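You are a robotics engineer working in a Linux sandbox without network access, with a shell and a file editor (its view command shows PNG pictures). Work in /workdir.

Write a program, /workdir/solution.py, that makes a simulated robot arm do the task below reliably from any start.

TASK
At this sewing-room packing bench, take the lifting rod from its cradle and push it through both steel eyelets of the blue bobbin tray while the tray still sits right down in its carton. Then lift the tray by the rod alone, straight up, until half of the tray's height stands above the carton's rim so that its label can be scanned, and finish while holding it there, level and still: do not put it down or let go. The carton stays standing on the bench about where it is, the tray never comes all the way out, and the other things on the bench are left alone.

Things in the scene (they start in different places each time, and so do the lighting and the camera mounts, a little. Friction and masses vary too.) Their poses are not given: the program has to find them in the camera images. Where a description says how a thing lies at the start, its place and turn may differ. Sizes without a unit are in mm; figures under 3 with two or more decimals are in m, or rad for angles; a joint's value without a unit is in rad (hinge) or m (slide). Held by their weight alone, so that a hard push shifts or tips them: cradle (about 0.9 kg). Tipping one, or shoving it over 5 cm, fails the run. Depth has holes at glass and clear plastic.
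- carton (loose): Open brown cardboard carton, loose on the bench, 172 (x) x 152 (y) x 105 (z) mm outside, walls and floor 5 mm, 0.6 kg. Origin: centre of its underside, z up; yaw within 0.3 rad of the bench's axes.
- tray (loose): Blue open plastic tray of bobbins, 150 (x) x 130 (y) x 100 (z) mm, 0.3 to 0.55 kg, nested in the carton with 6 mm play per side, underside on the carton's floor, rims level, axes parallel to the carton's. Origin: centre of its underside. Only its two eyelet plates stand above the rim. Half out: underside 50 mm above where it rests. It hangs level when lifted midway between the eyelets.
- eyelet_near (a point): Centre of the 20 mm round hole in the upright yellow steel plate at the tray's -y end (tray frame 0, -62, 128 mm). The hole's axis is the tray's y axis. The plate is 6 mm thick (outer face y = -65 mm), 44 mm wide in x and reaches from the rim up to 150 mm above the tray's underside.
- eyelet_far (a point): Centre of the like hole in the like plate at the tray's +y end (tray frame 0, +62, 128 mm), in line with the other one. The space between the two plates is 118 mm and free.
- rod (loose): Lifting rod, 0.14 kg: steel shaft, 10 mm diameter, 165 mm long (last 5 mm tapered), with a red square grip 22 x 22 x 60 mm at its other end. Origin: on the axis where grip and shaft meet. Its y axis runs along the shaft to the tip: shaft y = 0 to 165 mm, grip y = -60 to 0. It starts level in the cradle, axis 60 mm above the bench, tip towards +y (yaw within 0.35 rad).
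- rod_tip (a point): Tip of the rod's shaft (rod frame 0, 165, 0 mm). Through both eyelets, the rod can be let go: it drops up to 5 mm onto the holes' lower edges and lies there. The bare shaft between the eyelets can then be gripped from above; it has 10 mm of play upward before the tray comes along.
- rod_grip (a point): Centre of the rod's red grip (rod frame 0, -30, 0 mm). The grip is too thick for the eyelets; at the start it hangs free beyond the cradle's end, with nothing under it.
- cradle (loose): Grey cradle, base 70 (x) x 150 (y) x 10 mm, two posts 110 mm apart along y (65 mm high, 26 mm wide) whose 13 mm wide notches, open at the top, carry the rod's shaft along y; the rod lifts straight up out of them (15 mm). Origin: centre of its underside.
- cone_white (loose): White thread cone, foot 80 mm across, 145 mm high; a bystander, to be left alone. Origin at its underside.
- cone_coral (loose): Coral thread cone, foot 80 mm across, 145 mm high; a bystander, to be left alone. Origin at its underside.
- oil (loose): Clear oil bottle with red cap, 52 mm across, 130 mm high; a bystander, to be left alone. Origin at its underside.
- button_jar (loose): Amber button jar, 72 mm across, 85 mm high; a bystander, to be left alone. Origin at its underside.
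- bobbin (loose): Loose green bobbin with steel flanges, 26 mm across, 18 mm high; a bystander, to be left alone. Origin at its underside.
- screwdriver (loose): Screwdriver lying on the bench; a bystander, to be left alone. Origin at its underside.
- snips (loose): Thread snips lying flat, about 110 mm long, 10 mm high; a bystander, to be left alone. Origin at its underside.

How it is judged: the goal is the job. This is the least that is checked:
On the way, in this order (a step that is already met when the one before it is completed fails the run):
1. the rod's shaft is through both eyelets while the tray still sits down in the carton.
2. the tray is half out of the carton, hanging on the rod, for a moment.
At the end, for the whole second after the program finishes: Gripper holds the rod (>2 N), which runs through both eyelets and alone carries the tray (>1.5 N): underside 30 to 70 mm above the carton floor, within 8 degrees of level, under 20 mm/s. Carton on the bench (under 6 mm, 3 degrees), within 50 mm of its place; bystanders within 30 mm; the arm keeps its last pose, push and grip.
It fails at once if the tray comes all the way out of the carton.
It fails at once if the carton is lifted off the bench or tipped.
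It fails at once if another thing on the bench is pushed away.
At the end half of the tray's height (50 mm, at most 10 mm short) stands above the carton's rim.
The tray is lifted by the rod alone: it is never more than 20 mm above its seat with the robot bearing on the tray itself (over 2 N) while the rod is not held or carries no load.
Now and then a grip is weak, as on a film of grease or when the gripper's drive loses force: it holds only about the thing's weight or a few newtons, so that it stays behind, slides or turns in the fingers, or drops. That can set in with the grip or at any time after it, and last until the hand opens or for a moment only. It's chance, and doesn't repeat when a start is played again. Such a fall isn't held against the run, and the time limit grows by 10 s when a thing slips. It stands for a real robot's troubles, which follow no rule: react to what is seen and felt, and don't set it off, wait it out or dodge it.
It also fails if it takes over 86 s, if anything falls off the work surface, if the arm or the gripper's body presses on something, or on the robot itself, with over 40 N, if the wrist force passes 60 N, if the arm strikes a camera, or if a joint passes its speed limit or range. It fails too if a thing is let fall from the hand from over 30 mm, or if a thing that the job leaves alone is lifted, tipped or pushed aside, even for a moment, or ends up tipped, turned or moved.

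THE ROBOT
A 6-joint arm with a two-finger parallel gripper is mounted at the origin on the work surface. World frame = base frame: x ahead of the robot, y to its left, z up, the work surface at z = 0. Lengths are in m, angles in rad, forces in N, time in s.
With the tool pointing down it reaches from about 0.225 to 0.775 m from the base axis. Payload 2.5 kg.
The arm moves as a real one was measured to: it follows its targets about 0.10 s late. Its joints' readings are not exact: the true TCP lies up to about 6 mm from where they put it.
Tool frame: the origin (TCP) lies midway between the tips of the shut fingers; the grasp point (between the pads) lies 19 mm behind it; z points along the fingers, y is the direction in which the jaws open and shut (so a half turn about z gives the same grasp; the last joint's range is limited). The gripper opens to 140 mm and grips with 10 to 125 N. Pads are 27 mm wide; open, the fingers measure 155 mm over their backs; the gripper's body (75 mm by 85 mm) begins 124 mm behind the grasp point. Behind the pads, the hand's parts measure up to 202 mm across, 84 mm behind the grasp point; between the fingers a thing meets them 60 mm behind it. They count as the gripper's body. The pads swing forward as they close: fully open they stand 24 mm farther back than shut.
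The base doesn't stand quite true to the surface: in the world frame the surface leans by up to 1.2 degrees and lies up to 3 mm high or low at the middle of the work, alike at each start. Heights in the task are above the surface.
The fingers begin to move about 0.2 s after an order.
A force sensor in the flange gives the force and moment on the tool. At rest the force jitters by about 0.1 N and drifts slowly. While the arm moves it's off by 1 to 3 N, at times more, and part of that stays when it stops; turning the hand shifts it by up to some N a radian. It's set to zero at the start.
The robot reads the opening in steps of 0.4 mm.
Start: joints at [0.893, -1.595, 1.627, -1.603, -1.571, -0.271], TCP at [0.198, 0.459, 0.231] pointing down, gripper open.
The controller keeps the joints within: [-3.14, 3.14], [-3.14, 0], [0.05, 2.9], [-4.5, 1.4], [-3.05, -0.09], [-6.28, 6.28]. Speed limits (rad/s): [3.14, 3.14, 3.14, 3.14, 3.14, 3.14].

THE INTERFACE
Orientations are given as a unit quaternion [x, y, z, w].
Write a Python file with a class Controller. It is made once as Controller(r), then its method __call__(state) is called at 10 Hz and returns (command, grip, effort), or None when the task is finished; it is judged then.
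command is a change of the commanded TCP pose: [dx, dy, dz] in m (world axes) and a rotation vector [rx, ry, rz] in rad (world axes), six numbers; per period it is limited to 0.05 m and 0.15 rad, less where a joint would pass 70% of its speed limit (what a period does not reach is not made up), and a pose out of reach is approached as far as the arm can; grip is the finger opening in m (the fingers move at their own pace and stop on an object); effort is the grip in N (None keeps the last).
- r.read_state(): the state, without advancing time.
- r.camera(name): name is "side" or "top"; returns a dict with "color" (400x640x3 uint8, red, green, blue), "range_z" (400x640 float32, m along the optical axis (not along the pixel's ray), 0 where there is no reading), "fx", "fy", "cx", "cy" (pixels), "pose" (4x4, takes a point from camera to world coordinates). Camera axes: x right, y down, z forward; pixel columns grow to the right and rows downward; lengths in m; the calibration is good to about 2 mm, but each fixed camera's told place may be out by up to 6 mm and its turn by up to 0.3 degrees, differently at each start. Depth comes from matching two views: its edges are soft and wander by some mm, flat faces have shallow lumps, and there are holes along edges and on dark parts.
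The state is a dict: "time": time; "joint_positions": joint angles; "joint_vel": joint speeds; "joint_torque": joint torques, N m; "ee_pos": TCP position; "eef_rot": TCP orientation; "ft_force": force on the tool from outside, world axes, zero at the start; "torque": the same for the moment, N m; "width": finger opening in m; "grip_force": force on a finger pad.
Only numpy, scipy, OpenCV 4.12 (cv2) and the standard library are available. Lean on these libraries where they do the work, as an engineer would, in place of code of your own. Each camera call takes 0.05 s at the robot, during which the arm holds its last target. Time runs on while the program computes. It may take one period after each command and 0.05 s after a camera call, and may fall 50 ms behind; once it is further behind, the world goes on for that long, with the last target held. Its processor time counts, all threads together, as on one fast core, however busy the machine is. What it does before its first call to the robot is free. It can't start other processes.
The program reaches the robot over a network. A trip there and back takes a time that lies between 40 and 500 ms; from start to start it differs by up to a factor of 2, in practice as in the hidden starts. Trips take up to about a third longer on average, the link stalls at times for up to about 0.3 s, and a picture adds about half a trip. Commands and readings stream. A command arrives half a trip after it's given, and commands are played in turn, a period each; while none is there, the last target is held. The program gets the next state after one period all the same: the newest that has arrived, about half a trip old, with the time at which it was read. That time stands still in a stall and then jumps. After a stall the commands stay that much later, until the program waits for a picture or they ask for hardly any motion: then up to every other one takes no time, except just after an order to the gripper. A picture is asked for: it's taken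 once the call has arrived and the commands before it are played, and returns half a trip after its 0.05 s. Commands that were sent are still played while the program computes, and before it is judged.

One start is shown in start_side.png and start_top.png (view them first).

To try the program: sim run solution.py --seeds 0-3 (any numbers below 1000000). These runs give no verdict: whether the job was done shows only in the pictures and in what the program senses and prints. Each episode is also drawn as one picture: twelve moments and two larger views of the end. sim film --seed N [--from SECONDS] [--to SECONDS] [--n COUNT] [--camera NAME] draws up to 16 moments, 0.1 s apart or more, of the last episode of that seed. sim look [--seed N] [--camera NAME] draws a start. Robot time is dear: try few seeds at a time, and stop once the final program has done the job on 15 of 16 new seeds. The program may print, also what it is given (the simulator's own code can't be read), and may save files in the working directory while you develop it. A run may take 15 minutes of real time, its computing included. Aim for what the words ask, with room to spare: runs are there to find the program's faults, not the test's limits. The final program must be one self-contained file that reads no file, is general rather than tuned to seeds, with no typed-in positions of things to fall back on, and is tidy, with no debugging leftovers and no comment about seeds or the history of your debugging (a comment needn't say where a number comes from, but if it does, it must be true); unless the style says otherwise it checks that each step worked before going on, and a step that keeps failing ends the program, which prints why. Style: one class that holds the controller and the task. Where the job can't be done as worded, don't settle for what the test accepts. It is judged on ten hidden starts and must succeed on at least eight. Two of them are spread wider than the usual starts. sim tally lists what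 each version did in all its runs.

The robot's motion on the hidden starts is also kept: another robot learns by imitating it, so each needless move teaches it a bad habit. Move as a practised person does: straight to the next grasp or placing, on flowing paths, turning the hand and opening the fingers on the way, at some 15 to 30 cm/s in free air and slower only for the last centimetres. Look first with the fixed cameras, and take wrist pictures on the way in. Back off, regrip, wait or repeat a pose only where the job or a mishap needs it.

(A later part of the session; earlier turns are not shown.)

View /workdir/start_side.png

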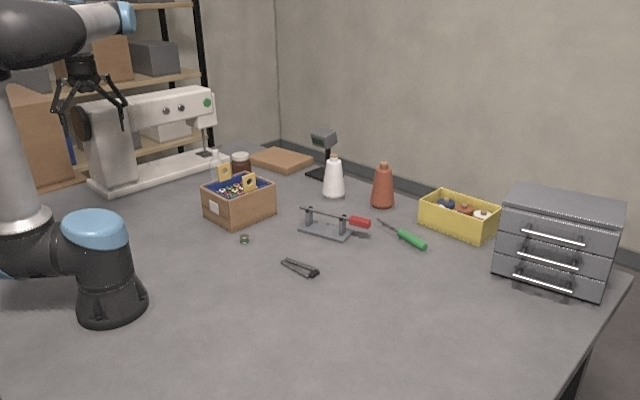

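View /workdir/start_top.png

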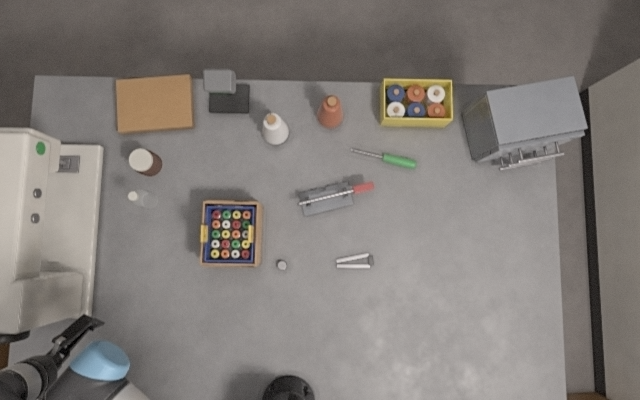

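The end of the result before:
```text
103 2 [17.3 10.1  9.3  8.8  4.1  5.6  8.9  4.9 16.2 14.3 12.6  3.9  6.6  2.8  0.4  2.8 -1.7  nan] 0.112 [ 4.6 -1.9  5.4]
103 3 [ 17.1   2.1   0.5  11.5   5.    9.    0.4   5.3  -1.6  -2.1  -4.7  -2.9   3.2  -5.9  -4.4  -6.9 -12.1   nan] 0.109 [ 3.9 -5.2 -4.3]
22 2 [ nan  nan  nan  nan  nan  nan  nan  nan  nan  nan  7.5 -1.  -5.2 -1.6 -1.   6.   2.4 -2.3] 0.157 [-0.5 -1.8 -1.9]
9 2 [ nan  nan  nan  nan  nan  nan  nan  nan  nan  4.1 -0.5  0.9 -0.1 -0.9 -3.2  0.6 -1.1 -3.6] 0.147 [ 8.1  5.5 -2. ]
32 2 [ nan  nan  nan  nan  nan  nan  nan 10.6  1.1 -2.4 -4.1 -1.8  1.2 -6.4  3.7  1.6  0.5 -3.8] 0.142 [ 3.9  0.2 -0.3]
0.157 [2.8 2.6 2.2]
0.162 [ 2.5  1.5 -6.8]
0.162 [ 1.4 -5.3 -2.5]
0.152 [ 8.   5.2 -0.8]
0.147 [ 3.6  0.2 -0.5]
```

```bash
cd /workdir; sim run solution.py --seeds 200-207 | grep -v -e printed -e drawn; sim run solution.py --seeds 208-215 | grep -v -e printed -e drawn
python3 - <<'E'
import cv2,glob,numpy as np
ims=[]
for s in range(200,216):
    f=glob.glob(f'/workdir/pics/film_*_{s}.png')
    im=cv2.resize(cv2.imread(f[0])[790:1010,740:1040],None,fx=1.6,fy=1.6,interpolation=cv2.INTER_CUBIC) if f else np.zeros((352,480,3),'u1')
    cv2.putText(im,str(s),(5,340),0,.8,(0,255,255),2);ims.append(im)
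cv2.imwrite('/workdir/pics/ends.png',np.vstack([np.hstack(ims[i:i+4]) for i in range(0,16,4)]))
E
```

View /workdir/pics/ends.png

```text
seed 200: ran (17.14 s, 0.42 s of it while the program computed)
  peaks (forces smoothed over 0.04 s; joint_speed as a share of its limit): {'wrist_N': 4.88, 'joint_speed': 0.28}
    Holding the tray 49 mm up, tilted -1.5 degrees, with 5.2 N in the hand.
seed 201: ran (17.92 s, 0.37 s of it while the program computed)
  peaks (forces smoothed over 0.04 s; joint_speed as a share of its limit): {'wrist_N': 5.58, 'joint_speed': 0.36}
    Holding the tray 52 mm up, tilted 0.6 degrees, with 6.1 N in the hand.
seed 202: ran (17.76 s, 0.34 s of it while the program computed)
  peaks (forces smoothed over 0.04 s; joint_speed as a share of its limit): {'wrist_N': 4.75, 'joint_speed': 0.35}
    Holding the tray 51 mm up, tilted 0.9 degrees, with 5.5 N in the hand.
seed 203: ran (17.51 s, 0.32 s of it while the program computed)
  peaks (forces smoothed over 0.04 s; joint_speed as a share of its limit): {'wrist_N': 6.47, 'joint_speed': 0.27}
    Holding the tray 52 mm up, tilted -0.2 degrees, with 7.0 N in the hand.
seed 204: ran (20.04 s, 0.38 s of it while the program computed)
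  peaks (forces smoothed over 0.04 s; joint_speed as a share of its limit): {'wrist_N': 6.86, 'joint_speed': 0.31}
    The grip does not carry the rod; gripping again.
    Holding the tray 49 mm up, tilted -0.1 degrees, with 7.3 N in the hand.
seed 205: ran (17.82 s, 0.33 s of it while the program computed)
  peaks (forces smoothed over 0.04 s; joint_speed as a share of its limit): {'wrist_N': 4.68, 'joint_speed': 0.34}
    Holding the tray 54 mm up, tilted 1.0 degrees, with 5.3 N in the hand.
seed 206: ran (18.78 s, 0.24 s of it while the program computed)
  peaks (forces smoothed over 0.04 s; joint_speed as a share of its limit): {'wrist_N': 7.68, 'joint_speed': 0.4}
    The grip does not carry the rod; gripping again.
    Holding the tray 53 mm up, tilted 0.9 degrees, with 6.2 N in the hand.
seed 207: ran (22.67 s, 0.29 s of it while the program computed)
  peaks (forces smoothed over 0.04 s; joint_speed as a share of its limit): {'wrist_N': 5.38, 'joint_speed': 0.34}
    The rod has turned in the fingers by 3 degrees.
    The rod has turned in the fingers by 0 degrees.
    The tray does not hang properly on the rod; gripping again.
    Holding the tray 51 mm up, tilted 1.2 degrees, with 6.0 N in the hand.
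8 run
seed 208: ran (18.09 s, 0.42 s of it while the program computed)
  peaks (forces smoothed over 0.04 s; joint_speed as a share of its limit): {'wrist_N': 4.99, 'joint_speed': 0.38}
    Holding the tray 52 mm up, tilted 0.8 degrees, with 5.6 N in the hand.
seed 209: ran (18.12 s, 0.39 s of it while the program computed)
  peaks (forces smoothed over 0.04 s; joint_speed as a share of its limit): {'wrist_N': 6.39, 'joint_speed': 0.41}
    Holding the tray 53 mm up, tilted 0.2 degrees, with 7.4 N in the hand.
seed 210: ran (20.78 s, 0.38 s of it while the program computed)
  peaks (forces smoothed over 0.04 s; joint_speed as a share of its limit): {'wrist_N': 4.9, 'joint_speed': 0.39}
    The grip does not carry the rod; gripping again.
    Holding the tray 51 mm up, tilted 0.4 degrees, with 5.2 N in the hand.
seed 211: ran (23.76 s, 0.34 s of it while the program computed)
  peaks (forces smoothed over 0.04 s; joint_speed as a share of its limit): {'wrist_N': 6.52, 'joint_speed': 0.32}
    The rod did not go through; drawing it back.
    Holding the tray 53 mm up, tilted 0.5 degrees, with 6.3 N in the hand.
seed 212: ran (17.43 s, 0.32 s of it while the program computed)
  peaks (forces smoothed over 0.04 s; joint_speed as a share of its limit): {'wrist_N': 5.28, 'joint_speed': 0.37}
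    Holding the tray 51 mm up, tilted 0.0 degrees, with 5.8 N in the hand.
seed 213: ran (17.59 s, 0.23 s of it while the program computed)
  peaks (forces smoothed over 0.04 s; joint_speed as a share of its limit): {'wrist_N': 5.66, 'joint_speed': 0.4}
    Holding the tray 53 mm up, tilted 0.0 degrees, with 5.9 N in the hand.
seed 214: ran (17.8 s, 0.14 s of it while the program computed)
  peaks (forces smoothed over 0.04 s; joint_speed as a share of its limit): {'wrist_N': 5.74, 'joint_speed': 0.31}
    Holding the tray 51 mm up, tilted 0.5 degrees, with 6.5 N in the hand.
seed 215: ran (17.25 s, 0.27 s of it while the program computed)
  peaks (forces smoothed over 0.04 s; joint_speed as a share of its limit): {'wrist_N': 5.71, 'joint_speed': 0.32}
    Holding the tray 51 mm up, tilted -0.5 degrees, with 6.3 N in the hand.
8 run
```

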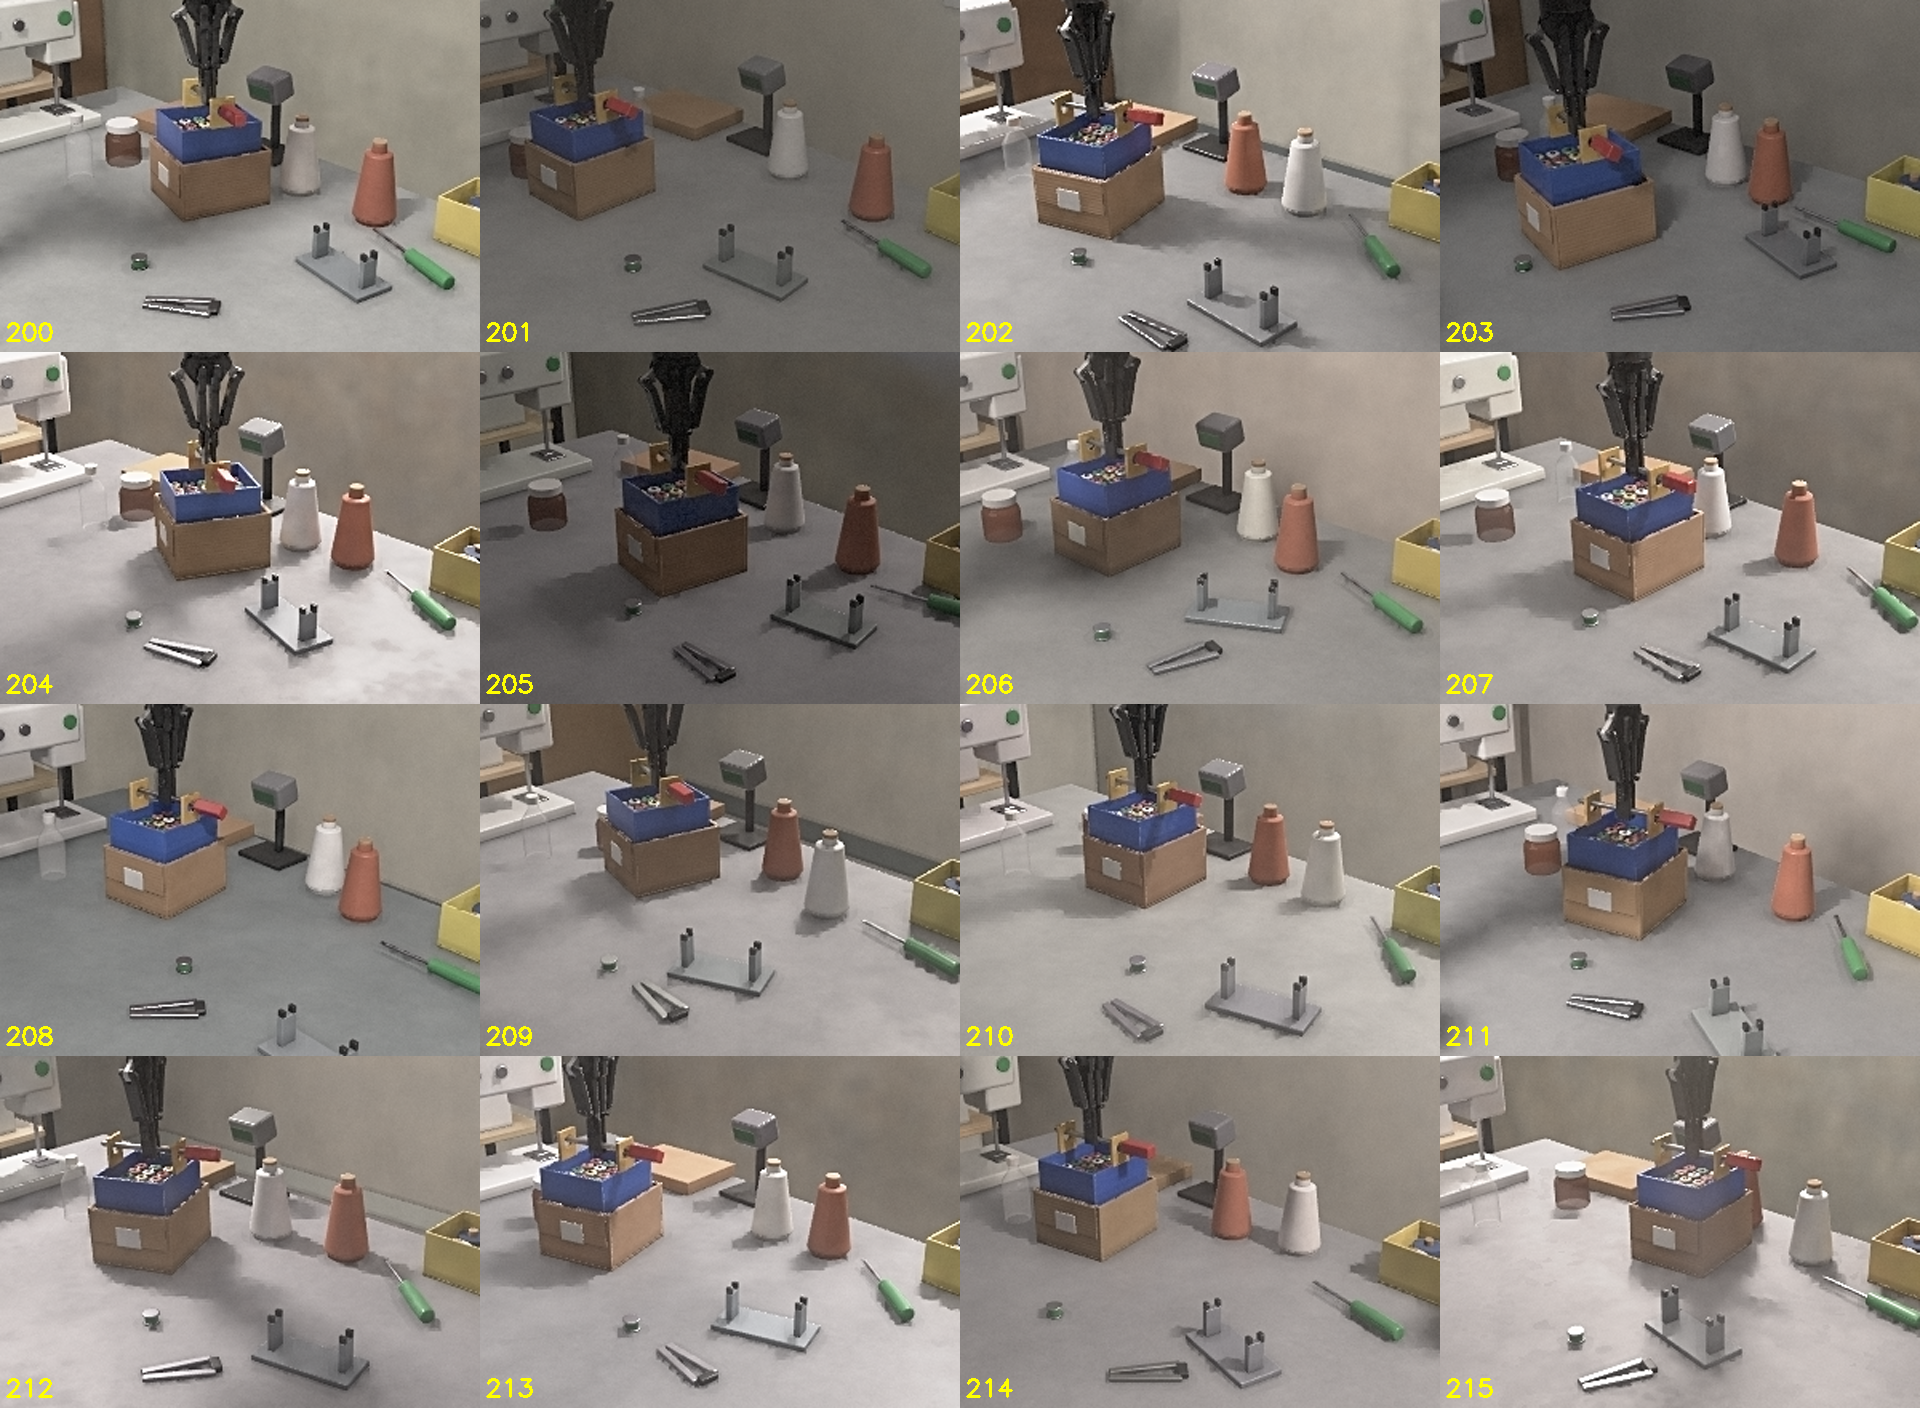

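```bash
cd /workdir; cp $(sim film --seed 211 --from 8.5 --to 14.5 --n 12 | awk '{print $2}') pics/a.png; sim tally | tail -8; grep -n -i -e seed -e debug -e 'open(' -e pickle solution.py; wc -l solution.py; for n in $(grep -o 'def [a-z_]*' solution.py | cut -c5-); do [ $(grep -c "$n" solution.py) -lt 2 ] && echo unused $n; done; mkdir -p dev; for f in *.py *.sh out.txt; do [ $f = solution.py ] || mv $f dev/; done; ls
```

View /workdir/pics/a.png

```text
version 19, dev.py: 8 runs, on seeds 9,22,27-32; peak wrist force 7 N, highest fall 7 mm, largest shift of a thing to be left alone 6 mm
version 20, dev.py: 2 runs, on seeds 9,29; peak wrist force 6 N, highest fall 2 mm, largest shift of a thing to be left alone 2 mm
version 21, solution.py: 8 runs, on seeds 100-107; peak wrist force 6 N, highest fall 2 mm, largest shift of a thing to be left alone 4 mm
version 22, dev.py: 1 runs, on seeds 103; peak wrist force 0 N, highest fall 0 mm, largest shift of a thing to be left alone 0 mm
version 23, dev.py: 1 runs, on seeds 103; peak wrist force 7 N, highest fall 8 mm, largest shift of a thing to be left alone 2 mm
version 24, dev.py: 2 runs, on seeds 22,103; peak wrist force 7 N, highest fall 4 mm, largest shift of a thing to be left alone 2 mm
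version 25, dev.py: 1 runs, on seeds 26; peak wrist force 5 N, highest fall 2 mm, largest shift of a thing to be left alone 0 mm
version 26, solution.py as it stands: 16 runs, on seeds 200-215; peak wrist force 8 N, highest fall 3 mm, largest shift of a thing to be left alone 8 mm
801 solution.py
unused __init__
unused __call__
data
dev
pics
solution.py
start_side.png
start_top.png
```

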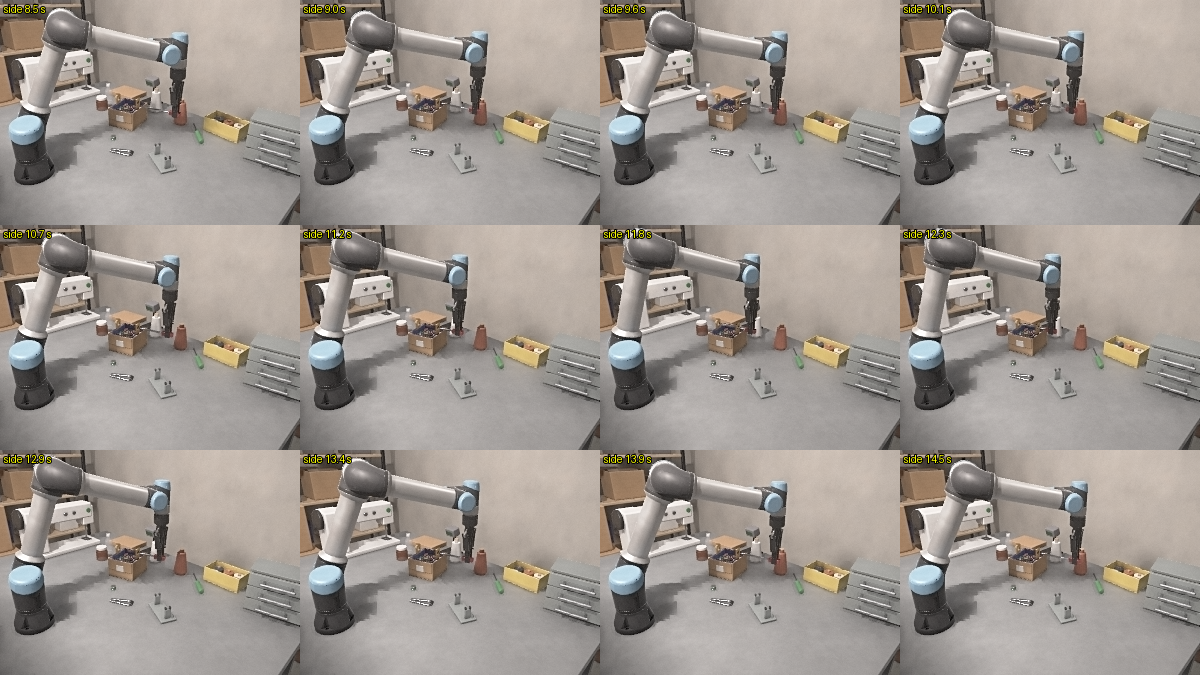

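```bash
cd /workdir; python3 - <<'E'
import cv2,glob,numpy as np
ims=[]
for s in range(200,216):
    im=cv2.imread(glob.glob(f'pics/film_*_{s}.png')[0]).astype('f4');a=im[:225,:300];b=im[450:675,900:1200]
    d=np.abs(cv2.GaussianBlur(a-b,(0,0),.6)).max(2);o=a*.5;o[...,2]+=np.clip((d-5)*18,0,255)
    o=cv2.resize(np.clip(o,0,255).astype('u1')[75:195,70:230],None,fx=3,fy=3,interpolation=0);cv2.putText(o,str(s),(5,345),0,.8,(0,255,255),2);ims.append(o)
cv2.imwrite('pics/a.png',np.vstack([np.hstack(ims[i:i+4]) for i in range(0,16,4)]))
E
sim tally | head -19
```

View /workdir/pics/a.png

```text
versions 1-14: 45 runs
version 15, dev.py: 1 runs, on seeds 17; peak wrist force 5 N, highest fall 2 mm, largest shift of a thing to be left alone 2 mm
version 16, dev.py: 2 runs, on seeds 9,22; peak wrist force 31 N, highest fall 5 mm, largest shift of a thing to be left alone 3 mm
version 17, dev.py: 1 runs, on seeds 16; peak wrist force 8 N, highest fall 3 mm, largest shift of a thing to be left alone 3 mm
version 18, dev.py: 1 runs, on seeds 19; peak wrist force 6 N, highest fall 0 mm, largest shift of a thing to be left alone 3 mm
version 19, dev.py: 8 runs, on seeds 9,22,27-32; peak wrist force 7 N, highest fall 7 mm, largest shift of a thing to be left alone 6 mm
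version 20, dev.py: 2 runs, on seeds 9,29; peak wrist force 6 N, highest fall 2 mm, largest shift of a thing to be left alone 2 mm
version 21, solution.py: 8 runs, on seeds 100-107; peak wrist force 6 N, highest fall 2 mm, largest shift of a thing to be left alone 4 mm
version 22, dev.py: 1 runs, on seeds 103; peak wrist force 0 N, highest fall 0 mm, largest shift of a thing to be left alone 0 mm
version 23, dev.py: 1 runs, on seeds 103; peak wrist force 7 N, highest fall 8 mm, largest shift of a thing to be left alone 2 mm
version 24, dev.py: 2 runs, on seeds 22,103; peak wrist force 7 N, highest fall 4 mm, largest shift of a thing to be left alone 2 mm
version 25, dev.py: 1 runs, on seeds 26; peak wrist force 5 N, highest fall 2 mm, largest shift of a thing to be left alone 0 mm
version 26, solution.py as it stands: 16 runs, on seeds 200-215; peak wrist force 8 N, highest fall 3 mm, largest shift of a thing to be left alone 8 mm
```

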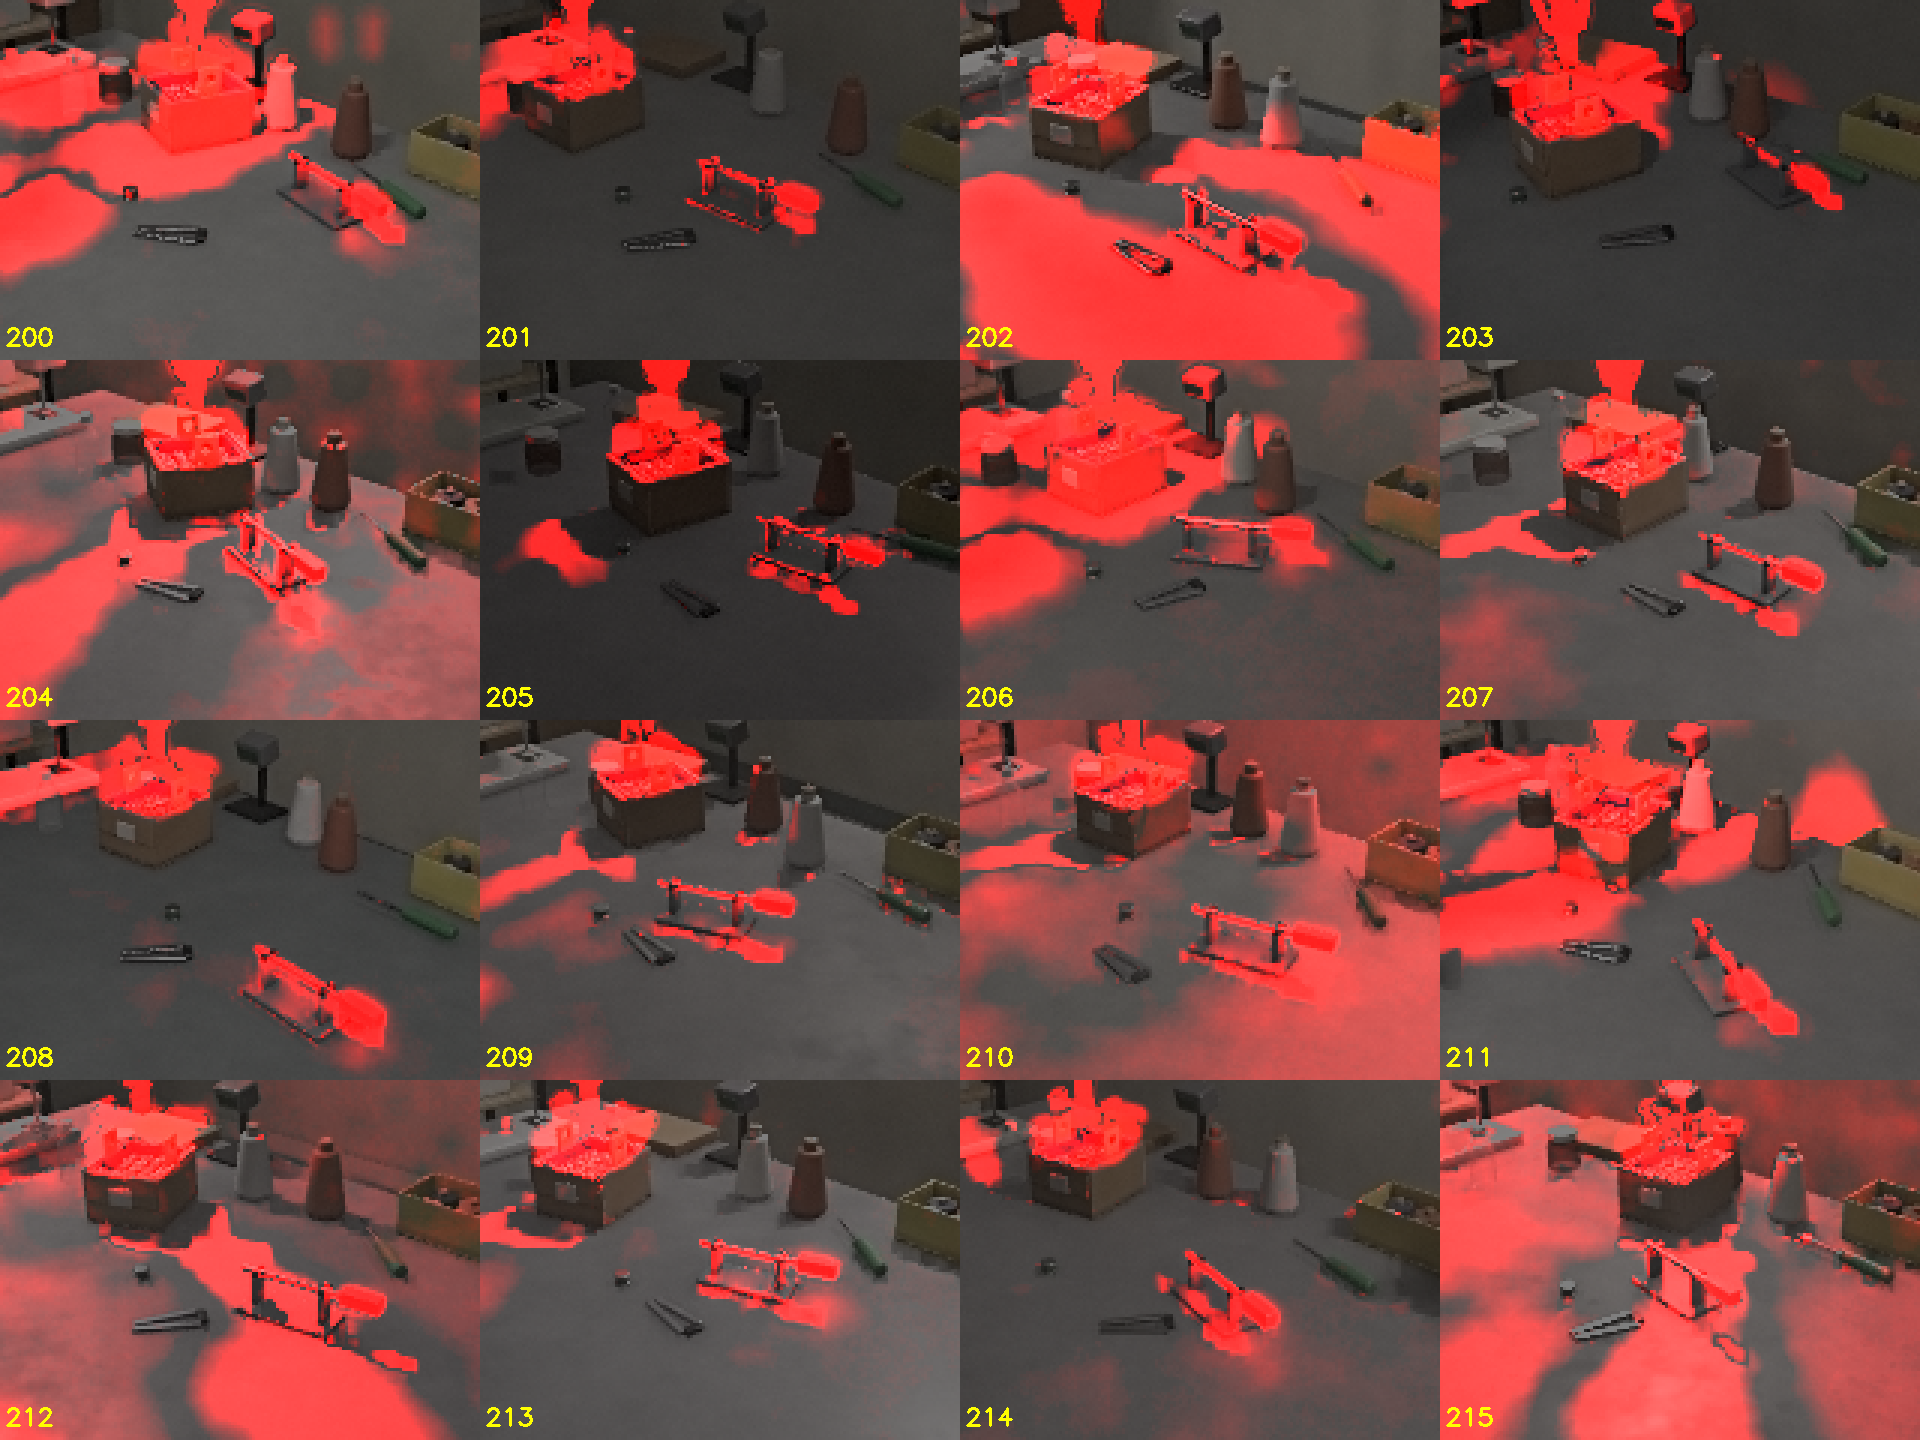

